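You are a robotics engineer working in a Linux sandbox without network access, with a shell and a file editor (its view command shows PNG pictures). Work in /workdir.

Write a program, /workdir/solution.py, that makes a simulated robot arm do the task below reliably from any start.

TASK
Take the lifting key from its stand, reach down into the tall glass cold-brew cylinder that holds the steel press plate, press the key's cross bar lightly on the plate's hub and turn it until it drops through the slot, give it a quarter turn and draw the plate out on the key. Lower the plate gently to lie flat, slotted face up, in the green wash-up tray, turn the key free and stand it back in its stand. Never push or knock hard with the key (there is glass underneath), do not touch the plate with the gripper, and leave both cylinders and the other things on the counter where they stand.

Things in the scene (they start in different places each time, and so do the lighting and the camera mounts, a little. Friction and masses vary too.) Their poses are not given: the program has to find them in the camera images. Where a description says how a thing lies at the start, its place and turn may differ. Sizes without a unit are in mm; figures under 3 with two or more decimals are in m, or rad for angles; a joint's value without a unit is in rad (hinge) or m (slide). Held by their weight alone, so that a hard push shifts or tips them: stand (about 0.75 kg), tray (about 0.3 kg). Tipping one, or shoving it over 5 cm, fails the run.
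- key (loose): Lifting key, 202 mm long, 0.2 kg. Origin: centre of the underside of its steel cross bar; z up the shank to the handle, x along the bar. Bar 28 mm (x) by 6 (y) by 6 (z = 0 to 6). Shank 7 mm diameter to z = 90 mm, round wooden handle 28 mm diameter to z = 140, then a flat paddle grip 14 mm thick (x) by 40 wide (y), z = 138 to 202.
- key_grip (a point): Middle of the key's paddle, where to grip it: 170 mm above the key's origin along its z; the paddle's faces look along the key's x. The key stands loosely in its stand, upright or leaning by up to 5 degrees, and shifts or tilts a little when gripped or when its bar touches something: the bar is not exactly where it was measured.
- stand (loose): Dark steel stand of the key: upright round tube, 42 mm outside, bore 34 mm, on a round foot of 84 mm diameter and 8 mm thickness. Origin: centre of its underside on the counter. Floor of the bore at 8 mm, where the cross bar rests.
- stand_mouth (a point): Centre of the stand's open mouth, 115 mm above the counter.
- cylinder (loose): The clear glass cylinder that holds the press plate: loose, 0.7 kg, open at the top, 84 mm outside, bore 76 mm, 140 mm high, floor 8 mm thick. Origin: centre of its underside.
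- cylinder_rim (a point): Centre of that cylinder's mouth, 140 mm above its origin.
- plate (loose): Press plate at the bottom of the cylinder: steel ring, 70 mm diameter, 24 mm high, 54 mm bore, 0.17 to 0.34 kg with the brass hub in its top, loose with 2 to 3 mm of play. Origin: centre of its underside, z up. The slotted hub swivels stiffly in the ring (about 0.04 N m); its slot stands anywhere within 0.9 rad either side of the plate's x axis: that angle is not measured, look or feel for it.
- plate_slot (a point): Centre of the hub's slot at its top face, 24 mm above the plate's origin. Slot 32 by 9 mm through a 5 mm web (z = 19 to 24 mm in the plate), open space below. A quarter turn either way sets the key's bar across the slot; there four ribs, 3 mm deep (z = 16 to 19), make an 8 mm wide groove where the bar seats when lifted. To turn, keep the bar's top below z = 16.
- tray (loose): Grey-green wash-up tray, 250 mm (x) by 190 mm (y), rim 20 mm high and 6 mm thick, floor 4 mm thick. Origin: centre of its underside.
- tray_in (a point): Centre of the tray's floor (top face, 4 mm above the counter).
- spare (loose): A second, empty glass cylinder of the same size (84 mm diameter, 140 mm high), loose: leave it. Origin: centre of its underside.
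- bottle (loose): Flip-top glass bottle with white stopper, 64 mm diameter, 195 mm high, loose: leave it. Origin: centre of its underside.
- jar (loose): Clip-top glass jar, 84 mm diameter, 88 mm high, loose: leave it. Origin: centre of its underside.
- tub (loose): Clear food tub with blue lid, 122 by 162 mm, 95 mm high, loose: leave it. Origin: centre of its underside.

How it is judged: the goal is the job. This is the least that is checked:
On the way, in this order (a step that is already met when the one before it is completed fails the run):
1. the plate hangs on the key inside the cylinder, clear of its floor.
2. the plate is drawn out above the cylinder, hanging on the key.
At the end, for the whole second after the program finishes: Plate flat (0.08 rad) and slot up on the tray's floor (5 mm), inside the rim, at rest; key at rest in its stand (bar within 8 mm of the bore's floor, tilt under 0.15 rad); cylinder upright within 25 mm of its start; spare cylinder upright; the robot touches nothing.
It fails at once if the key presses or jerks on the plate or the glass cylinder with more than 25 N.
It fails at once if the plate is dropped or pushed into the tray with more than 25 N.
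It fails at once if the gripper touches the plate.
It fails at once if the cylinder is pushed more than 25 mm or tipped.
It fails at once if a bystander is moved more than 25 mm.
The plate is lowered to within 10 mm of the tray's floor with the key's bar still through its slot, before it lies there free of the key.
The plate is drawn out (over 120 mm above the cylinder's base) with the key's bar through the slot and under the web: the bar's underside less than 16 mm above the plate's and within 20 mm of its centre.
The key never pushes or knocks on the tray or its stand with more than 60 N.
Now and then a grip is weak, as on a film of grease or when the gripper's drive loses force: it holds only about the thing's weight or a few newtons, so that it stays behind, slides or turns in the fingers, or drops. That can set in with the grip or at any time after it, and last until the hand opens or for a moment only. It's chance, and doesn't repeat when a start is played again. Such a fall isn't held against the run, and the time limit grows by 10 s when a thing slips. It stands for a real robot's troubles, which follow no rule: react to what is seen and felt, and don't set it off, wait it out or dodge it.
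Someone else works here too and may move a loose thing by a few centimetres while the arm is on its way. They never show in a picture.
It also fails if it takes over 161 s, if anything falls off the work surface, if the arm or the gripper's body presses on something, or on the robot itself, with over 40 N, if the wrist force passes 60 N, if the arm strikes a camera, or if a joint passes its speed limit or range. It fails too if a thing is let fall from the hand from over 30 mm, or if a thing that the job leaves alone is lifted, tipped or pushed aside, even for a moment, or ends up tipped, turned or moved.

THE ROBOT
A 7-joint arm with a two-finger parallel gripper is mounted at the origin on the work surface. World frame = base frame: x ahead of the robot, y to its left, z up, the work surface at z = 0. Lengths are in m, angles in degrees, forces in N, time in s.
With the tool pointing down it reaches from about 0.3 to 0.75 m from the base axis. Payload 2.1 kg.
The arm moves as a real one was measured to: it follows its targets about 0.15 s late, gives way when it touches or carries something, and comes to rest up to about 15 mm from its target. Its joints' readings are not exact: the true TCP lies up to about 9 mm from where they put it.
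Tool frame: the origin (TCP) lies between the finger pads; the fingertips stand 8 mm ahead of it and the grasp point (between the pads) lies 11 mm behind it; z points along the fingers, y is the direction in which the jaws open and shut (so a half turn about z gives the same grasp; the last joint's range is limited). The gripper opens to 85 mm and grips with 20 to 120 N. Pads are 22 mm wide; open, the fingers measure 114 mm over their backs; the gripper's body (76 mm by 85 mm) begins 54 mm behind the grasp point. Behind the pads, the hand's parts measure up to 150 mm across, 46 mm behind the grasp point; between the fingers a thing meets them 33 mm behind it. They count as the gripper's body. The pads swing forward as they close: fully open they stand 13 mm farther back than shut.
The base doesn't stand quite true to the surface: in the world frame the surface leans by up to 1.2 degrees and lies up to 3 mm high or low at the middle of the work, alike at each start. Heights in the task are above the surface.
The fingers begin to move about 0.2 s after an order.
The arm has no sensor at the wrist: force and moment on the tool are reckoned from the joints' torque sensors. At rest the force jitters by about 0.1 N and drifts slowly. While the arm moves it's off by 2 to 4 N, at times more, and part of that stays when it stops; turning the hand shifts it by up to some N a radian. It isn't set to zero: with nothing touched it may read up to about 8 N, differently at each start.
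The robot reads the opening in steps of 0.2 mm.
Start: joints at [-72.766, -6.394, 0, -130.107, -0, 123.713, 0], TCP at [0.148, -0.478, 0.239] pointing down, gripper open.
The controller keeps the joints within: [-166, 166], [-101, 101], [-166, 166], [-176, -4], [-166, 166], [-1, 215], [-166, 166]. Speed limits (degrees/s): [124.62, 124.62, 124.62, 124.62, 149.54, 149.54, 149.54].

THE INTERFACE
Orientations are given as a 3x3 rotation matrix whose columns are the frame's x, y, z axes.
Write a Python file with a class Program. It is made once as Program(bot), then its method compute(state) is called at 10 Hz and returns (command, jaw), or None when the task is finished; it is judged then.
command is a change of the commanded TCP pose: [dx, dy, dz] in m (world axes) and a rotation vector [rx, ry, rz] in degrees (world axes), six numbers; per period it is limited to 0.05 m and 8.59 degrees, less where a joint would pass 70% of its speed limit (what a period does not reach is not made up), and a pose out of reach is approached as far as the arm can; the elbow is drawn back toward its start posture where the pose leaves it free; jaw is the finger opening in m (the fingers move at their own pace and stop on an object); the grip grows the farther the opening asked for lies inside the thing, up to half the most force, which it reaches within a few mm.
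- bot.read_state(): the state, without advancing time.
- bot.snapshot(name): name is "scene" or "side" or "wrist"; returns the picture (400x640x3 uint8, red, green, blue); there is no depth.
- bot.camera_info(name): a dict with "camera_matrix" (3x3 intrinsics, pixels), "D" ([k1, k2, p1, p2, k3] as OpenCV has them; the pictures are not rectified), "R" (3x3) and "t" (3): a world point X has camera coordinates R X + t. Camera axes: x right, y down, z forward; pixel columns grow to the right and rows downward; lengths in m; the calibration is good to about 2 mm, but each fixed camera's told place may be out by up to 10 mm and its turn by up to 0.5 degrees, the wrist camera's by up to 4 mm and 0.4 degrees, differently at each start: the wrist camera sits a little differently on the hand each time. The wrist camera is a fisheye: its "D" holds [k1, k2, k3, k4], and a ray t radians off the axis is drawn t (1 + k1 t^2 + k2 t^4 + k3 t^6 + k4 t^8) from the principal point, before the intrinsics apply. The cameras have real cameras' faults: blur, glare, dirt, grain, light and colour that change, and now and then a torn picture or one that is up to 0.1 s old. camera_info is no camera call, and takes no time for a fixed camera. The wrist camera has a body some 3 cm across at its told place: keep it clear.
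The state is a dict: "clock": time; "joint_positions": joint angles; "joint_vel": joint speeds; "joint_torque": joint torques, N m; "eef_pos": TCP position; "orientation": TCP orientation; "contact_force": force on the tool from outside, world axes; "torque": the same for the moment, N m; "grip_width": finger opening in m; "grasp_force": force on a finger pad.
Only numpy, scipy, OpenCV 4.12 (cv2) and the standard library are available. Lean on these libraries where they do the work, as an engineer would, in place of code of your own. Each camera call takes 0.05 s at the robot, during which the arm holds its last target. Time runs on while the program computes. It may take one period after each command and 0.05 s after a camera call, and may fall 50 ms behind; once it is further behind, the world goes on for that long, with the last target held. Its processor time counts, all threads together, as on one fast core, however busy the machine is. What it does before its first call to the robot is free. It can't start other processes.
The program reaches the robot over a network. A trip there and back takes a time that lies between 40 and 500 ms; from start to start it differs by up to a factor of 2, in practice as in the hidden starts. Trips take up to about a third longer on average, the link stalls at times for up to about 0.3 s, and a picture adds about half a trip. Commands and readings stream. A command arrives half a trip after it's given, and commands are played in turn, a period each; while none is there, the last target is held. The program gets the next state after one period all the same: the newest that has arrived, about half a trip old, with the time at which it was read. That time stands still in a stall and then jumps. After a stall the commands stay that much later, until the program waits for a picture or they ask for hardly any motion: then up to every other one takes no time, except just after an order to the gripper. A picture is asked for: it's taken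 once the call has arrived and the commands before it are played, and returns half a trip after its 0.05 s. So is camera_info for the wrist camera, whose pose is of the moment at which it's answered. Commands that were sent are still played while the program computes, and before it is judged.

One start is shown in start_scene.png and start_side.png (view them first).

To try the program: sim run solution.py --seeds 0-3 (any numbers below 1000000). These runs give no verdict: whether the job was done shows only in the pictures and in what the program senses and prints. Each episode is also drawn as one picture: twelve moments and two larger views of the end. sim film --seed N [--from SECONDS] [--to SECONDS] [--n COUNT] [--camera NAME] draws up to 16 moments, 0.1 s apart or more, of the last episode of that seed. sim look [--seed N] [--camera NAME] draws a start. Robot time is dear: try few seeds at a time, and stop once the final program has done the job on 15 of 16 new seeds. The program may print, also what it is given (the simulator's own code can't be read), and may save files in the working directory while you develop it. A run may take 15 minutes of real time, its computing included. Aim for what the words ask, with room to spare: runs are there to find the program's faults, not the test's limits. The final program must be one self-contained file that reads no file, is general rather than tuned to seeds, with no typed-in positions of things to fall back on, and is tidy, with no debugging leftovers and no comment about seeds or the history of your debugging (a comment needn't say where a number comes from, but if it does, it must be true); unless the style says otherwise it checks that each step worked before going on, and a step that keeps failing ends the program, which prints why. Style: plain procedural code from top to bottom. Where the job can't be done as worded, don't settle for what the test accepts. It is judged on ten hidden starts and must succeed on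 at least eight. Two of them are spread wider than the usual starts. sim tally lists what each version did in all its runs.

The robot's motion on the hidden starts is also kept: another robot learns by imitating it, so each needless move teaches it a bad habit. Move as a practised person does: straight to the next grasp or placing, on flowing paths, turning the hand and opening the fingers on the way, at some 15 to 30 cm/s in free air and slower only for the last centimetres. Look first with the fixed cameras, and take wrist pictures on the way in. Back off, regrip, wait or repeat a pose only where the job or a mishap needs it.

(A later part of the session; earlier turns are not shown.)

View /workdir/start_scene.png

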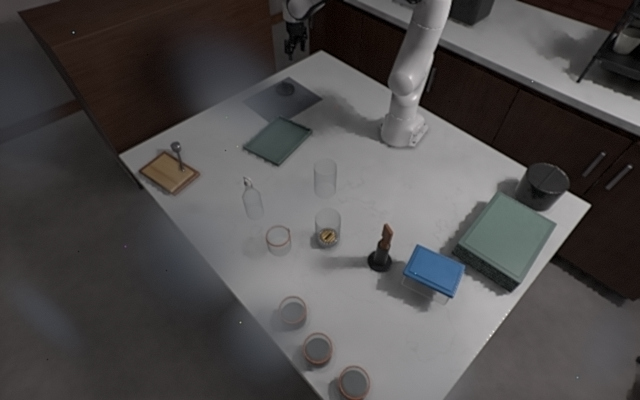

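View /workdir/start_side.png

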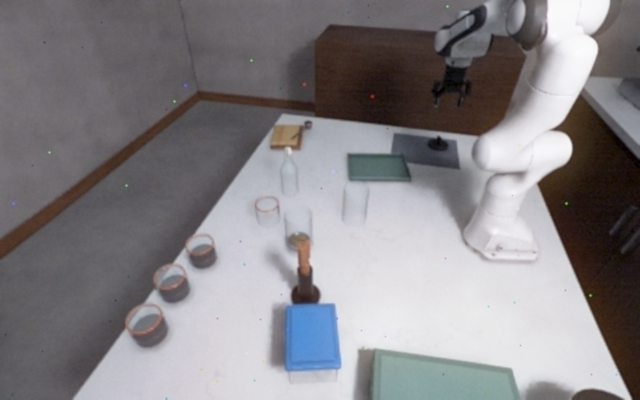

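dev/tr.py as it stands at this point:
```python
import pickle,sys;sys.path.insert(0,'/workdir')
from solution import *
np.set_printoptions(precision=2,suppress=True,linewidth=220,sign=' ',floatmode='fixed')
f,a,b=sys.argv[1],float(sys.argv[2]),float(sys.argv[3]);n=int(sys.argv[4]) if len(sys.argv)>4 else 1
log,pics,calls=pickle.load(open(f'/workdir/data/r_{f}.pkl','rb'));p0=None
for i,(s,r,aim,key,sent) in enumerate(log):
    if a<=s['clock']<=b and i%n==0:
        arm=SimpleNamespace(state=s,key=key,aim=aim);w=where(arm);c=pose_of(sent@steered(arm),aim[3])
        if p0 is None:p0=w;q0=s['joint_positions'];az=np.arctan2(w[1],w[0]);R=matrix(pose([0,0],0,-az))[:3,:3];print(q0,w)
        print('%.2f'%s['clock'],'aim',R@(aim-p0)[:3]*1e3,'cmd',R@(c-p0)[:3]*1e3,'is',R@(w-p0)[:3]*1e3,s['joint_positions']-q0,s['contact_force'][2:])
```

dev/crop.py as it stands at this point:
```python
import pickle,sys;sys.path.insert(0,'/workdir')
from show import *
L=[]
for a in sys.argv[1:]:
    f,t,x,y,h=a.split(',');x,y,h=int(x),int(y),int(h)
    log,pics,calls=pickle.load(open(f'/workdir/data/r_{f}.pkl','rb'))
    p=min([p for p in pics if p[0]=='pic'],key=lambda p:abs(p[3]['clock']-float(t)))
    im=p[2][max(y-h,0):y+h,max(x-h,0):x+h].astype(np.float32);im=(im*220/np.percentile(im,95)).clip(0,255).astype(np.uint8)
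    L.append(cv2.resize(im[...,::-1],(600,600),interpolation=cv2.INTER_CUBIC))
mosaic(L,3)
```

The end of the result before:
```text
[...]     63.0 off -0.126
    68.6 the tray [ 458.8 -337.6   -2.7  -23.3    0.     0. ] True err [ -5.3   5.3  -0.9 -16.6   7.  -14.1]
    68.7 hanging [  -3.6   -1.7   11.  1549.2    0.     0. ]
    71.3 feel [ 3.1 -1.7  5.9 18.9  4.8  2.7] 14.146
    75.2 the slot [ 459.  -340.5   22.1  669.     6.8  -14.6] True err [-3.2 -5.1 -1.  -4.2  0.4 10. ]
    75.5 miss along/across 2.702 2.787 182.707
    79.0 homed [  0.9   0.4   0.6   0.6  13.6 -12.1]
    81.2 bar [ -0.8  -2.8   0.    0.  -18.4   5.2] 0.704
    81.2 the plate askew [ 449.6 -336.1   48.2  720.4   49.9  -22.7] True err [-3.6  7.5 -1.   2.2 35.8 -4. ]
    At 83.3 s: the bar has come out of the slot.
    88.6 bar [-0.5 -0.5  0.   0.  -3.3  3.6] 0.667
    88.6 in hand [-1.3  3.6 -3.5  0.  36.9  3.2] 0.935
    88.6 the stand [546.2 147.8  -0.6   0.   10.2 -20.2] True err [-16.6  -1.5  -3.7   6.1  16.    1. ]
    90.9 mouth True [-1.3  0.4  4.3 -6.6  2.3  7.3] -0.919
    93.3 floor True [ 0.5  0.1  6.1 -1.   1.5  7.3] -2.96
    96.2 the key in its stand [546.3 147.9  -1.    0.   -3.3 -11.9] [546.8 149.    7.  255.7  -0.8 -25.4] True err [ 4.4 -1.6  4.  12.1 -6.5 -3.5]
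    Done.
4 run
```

```bash
cd /workdir && python3 dev/tr.py 32578 75 84 2; python3 dev/tr.py 32577 64 69.4 3; python3 dev/crop.py 32578,75.2,300,190,60 32578,81.2,300,190,60 32579,51.9,300,190,60
```

View /workdir/pics/x.png

```text
[ -30.18   10.34   -7.96 -120.06    4.17  130.19   13.63] [ 0.46 -0.34  0.00 -2.52  0.01 -0.02]
75.57 aim [-0.78  1.30  1.18] cmd [-7.97  7.45  8.77] is [ 0.00  0.00  0.00] [ 0.00  0.00  0.00  0.00  0.00  0.00  0.00] [-1.00]
75.77 aim [-1.69  2.80  2.55] cmd [-8.88  8.96 10.14] is [ 0.00  0.00 -0.00] [ 0.00  0.00  0.00  0.00  0.00  0.00  0.00] [-0.99]
75.97 aim [-2.01  3.33  4.21] cmd [-8.41  9.42 12.03] is [ 0.00  0.00  0.00] [ 0.00 -0.00  0.00  0.00  0.00  0.00  0.00] [-1.08]
76.17 aim [-2.01  3.33  6.03] cmd [-7.38  9.31 14.14] is [ 0.00  0.44  0.00] [-0.20 -0.00  0.22 -0.00  0.00 -0.00 -0.01] [-0.87]
76.37 aim [-2.01  3.33  6.03] cmd [-8.02  8.80 14.14] is [ 0.52  2.41  1.64] [-0.73 -0.23  0.87 -0.07  0.00 -0.00 -0.67] [-0.87]
76.58 aim [-2.01  3.33  6.03] cmd [-8.89  8.18 14.14] is [ 0.53  4.59  3.39] [-1.14 -0.53  1.42 -0.22  0.00 -0.00 -1.46] [-0.97]
76.72 aim [-2.01  3.33  6.03] cmd [-9.49  7.37 14.15] is [ 0.42  5.84  4.39] [-1.44 -0.68  1.80 -0.25  0.00 -0.07 -1.85] [-0.73]
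76.97 aim [-2.01  3.33  6.03] cmd [-9.64  6.43 14.09] is [ 0.14  6.72  6.20] [-1.89 -0.81  2.28 -0.11  0.00 -0.39 -1.87] [-1.20]
77.17 aim [-2.01  3.33  6.03] cmd [-10.04   5.63  13.81] is [-0.06  6.81  6.60] [-2.28 -0.85  2.64 -0.09  0.00 -0.48 -1.87] [-1.07]
77.37 aim [-2.01  3.33  6.03] cmd [-10.45   4.89  13.68] is [-0.47  6.81  6.61] [-2.66 -0.86  2.99 -0.09 -0.00 -0.54 -1.87] [-1.01]
77.58 aim [-2.01  3.33  6.03] cmd [-10.65   4.28  13.56] is [-0.78  6.38  6.79] [-3.05 -0.89  3.31 -0.09 -0.00 -0.60 -1.93] [-0.59]
77.76 aim [-2.01  3.33  6.03] cmd [-10.76   3.82  13.36] is [-0.95  5.78  6.85] [-3.38 -0.91  3.55 -0.09  0.00 -0.63 -2.03] [-0.49]
77.96 aim [-2.01  3.33  6.03] cmd [-10.92   3.57  13.16] is [-1.12  5.25  6.79] [-3.71 -0.91  3.81 -0.09  0.00 -0.65 -2.19] [-0.90]
78.15 aim [-2.01  3.33  6.03] cmd [-11.14   3.26  13.04] is [-1.24  4.88  6.75] [-4.01 -0.91  4.05 -0.09 -0.00 -0.67 -2.40] [-1.17]
78.35 aim [-2.01  3.33  6.03] cmd [-11.24   3.04  12.92] is [-1.36  4.46  6.72] [-4.30 -0.91  4.28 -0.09  0.00 -0.68 -2.61] [-0.63]
78.58 aim [-2.01  3.33  6.03] cmd [-11.31   2.87  12.76] is [-1.42  4.26  6.69] [-4.59 -0.91  4.53 -0.09 -0.00 -0.69 -2.75] [-0.72]
78.75 aim [-2.01  3.33  6.03] cmd [-11.45   2.66  12.60] is [-1.43  4.27  6.68] [-4.79 -0.91  4.72 -0.09  0.00 -0.69 -2.83] [-0.47]
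78.96 aim [-2.01  3.33  7.26] cmd [-11.60   2.44  13.76] is [-1.47  4.19  6.67] [-5.02 -0.91  4.92 -0.09  0.00 -0.70 -2.92] [-0.67]
79.12 aim [-2.01  3.33 10.21] cmd [-11.73   2.27  16.72] is [-1.50  4.12  6.65] [-5.18 -0.91  5.06 -0.09 -0.00 -0.70 -2.96] [-0.81]
79.32 aim [-2.01  3.33 13.20] cmd [-11.80   2.10  19.71] is [-1.54  4.11  6.61] [-5.36 -0.91  5.22 -0.10  0.00 -0.70 -2.97] [-0.64]
79.57 aim [-2.01  3.33 23.30] cmd [-11.80   1.93  29.82] is [-1.81  4.06  6.42] [-5.57 -0.91  5.41 -0.12  0.00 -0.70 -2.98] [-0.78]
79.77 aim [-2.01  3.33 34.85] cmd [-11.80   1.79  41.37] is [-1.86  3.98  6.65] [-5.71 -0.94  5.54 -0.13  0.00 -0.72 -2.98] [-1.23]
79.94 aim [-2.01  3.33 37.03] cmd [-11.82   1.72  43.55] is [-1.93  4.03  8.87] [-5.80 -1.19  5.61 -0.13  0.00 -0.91 -2.98] [-0.47]
80.17 aim [-2.01  3.33 37.03] cmd [-11.82   1.72  43.55] is [-4.48  4.44 10.63] [-5.92 -1.45  5.73 -0.13  0.00 -1.43 -2.98] [-3.44]
81.36 aim [-2.01  3.33 31.36] cmd [ 2.21 -0.95 30.15] is [-9.37  7.21 36.07] [-6.39 -3.85  6.12  0.67  0.00 -4.53 -2.98] [-1.38]
81.53 aim [-2.01  3.33 23.92] cmd [ 4.03 -1.94 22.71] is [-9.36  7.21 36.07] [-6.40 -3.85  6.12  0.67  0.00 -4.53 -2.98] [-1.57]
81.77 aim [-2.01  3.33 16.48] cmd [ 4.69 -2.24 15.26] is [-9.36  7.21 36.07] [-6.40 -3.85  6.12  0.67  0.00 -4.53 -2.98] [-1.32]
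81.97 aim [-2.01  3.33 14.53] cmd [ 5.27 -1.82 13.32] is [-9.56  6.87 35.00] [-6.42 -3.85  6.12  0.49 -0.00 -4.31 -2.98] [ 0.75]
82.15 aim [-2.01  3.33 14.53] cmd [ 6.19 -1.19 13.35] is [-7.02  3.53 27.88] [-6.60 -3.83  6.13 -0.81 -0.12 -2.17 -3.22] [ 0.88]
82.37 aim [-2.01  3.33 14.53] cmd [ 6.86 -0.72 13.37] is [-5.26  1.91 21.11] [-6.78 -3.32  6.21 -1.29 -0.12 -0.92 -3.60] [ 8.16]
82.57 aim [-2.01  3.33 14.53] cmd [ 6.41 -0.80 13.37] is [-3.40  1.78 21.08] [-6.87 -3.27  6.29 -1.28 -0.12 -0.65 -3.63] [ 7.39]
82.78 aim [-2.01  3.33 14.53] cmd [ 6.56 -0.57 13.38] is [-3.15  1.97 21.09] [-6.93 -3.26  6.37 -1.28 -0.12 -0.61 -3.63] [ 6.73]
82.94 aim [-2.01  3.33 14.53] cmd [ 6.78 -0.20 13.38] is [-2.43  2.26 21.10] [-6.95 -3.24  6.44 -1.28 -0.14 -0.50 -3.63] [ 6.98]
83.14 aim [-2.01  3.33 14.53] cmd [ 6.77 -0.02 13.38] is [-2.04  2.45 21.11] [-6.98 -3.24  6.50 -1.28 -0.18 -0.45 -3.63] [ 6.82]
83.35 aim [-2.01  3.33 14.53] cmd [ 6.77 -0.02 13.38] is [-2.05  2.44 21.11] [-7.03 -3.24  6.55 -1.29 -0.18 -0.45 -3.63] [ 6.84]
83.56 aim [-2.01  3.33 14.53] cmd [ 6.77 -0.02 13.38] is [-2.04  2.48 21.11] [-7.08 -3.24  6.60 -1.28 -0.18 -0.45 -3.63] [ 6.86]
83.75 aim [-2.01  3.33 14.53] cmd [ 6.77 -0.02 13.38] is [-2.05  2.53 21.10] [-7.11 -3.24  6.65 -1.28 -0.21 -0.45 -3.63] [ 7.25]
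83.97 aim [-2.04  3.21 23.36] cmd [-3.06  1.06 29.85] is [-2.06  2.55 21.10] [-7.15 -3.24  6.69 -1.28 -0.22 -0.45 -3.63] [ 7.12]
[ -17.81   11.42   -5.98 -118.18    1.86  130.94   24.06] [ 0.54 -0.23  0.01 -2.42 -0.01 -0.02]
64.09 aim [-2.23 -1.19  1.42] cmd [-8.02  4.96  8.12] is [ 0.00  0.00  0.00] [ 0.00  0.00  0.00  0.00  0.00  0.00  0.00] [-2.54]
64.38 aim [-3.60 -1.92  3.49] cmd [-8.72  4.18 10.38] is [-0.01 -0.00 -0.00] [-0.00 -0.00 -0.00 -0.00  0.00 -0.00  0.07] [-2.30]
64.69 aim [-3.60 -1.92  5.30] cmd [-8.02  3.78 12.52] is [-0.46 -0.00  1.14] [-0.01 -0.24 -0.00 -0.16  0.00  0.00  1.41] [-1.90]
64.99 aim [-3.60 -1.92  5.30] cmd [-9.03  3.47 12.51] is [-1.36 -1.10  3.32] [-0.16 -0.66  0.02 -0.43 -0.00 -0.06  2.46] [-1.14]
65.31 aim [-3.60 -1.92  5.30] cmd [-9.82  2.82 12.68] is [-1.36 -0.56  4.84] [-0.61 -0.83  0.48 -0.41 -0.00 -0.20  2.63] [ 0.09]
65.57 aim [-3.60 -1.92  5.30] cmd [-10.60   2.34  12.85] is [-1.48 -0.57  4.92] [-1.07 -0.85  0.90 -0.41 -0.00 -0.22  2.63] [-0.26]
65.88 aim [-3.60 -1.92  5.30] cmd [-11.23   1.76  12.87] is [-1.83 -0.53  5.12] [-1.57 -0.88  1.36 -0.41  0.00 -0.29  2.63] [-0.06]
66.20 aim [-3.60 -1.92  5.30] cmd [-11.67   1.23  12.69] is [-2.25 -0.54  5.59] [-2.02 -0.95  1.77 -0.41  0.00 -0.39  2.63] [-0.36]
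66.51 aim [-3.60 -1.92  5.30] cmd [-12.08   0.71  12.54] is [-2.52 -0.60  5.74] [-2.41 -0.98  2.13 -0.41  0.00 -0.44  2.63] [-0.39]
66.79 aim [-3.60 -1.92  5.30] cmd [-12.42   0.25  12.36] is [-2.63 -0.68  5.75] [-2.74 -0.99  2.43 -0.41  0.00 -0.46  2.63] [-0.64]
67.11 aim [-3.60 -1.92  5.30] cmd [-12.71  -0.17  12.23] is [-2.80 -0.82  5.70] [-3.07 -0.99  2.72 -0.41  0.00 -0.48  2.63] [-0.63]
67.40 aim [-3.60 -1.92  6.52] cmd [-12.85  -0.55  13.39] is [-3.13 -0.91  5.57] [-3.35 -1.00  2.96 -0.45  0.00 -0.48  2.63] [-0.62]
67.71 aim [-3.60 -1.92 10.95] cmd [-12.77  -0.93  17.83] is [-3.61 -0.94  5.45] [-3.60 -1.04  3.20 -0.51  0.00 -0.48  2.63] [-0.77]
67.99 aim [-3.60 -1.92 22.57] cmd [-12.70  -1.29  29.45] is [-3.77 -0.97  5.99] [-3.82 -1.12  3.39 -0.53 -0.00 -0.53  2.63] [-0.87]
68.31 aim [-3.60 -1.92 36.30] cmd [-12.56  -1.69  43.18] is [-3.99 -0.89 10.99] [-4.03 -1.69  3.58 -0.53  0.00 -0.96  2.62] [-1.24]
68.60 aim [-3.60 -1.92 36.30] cmd [-12.56  -1.69  43.18] is [-4.71 -0.52 20.71] [-4.20 -2.67  3.73 -0.34 -0.00 -2.02  2.63] [-1.38]
```

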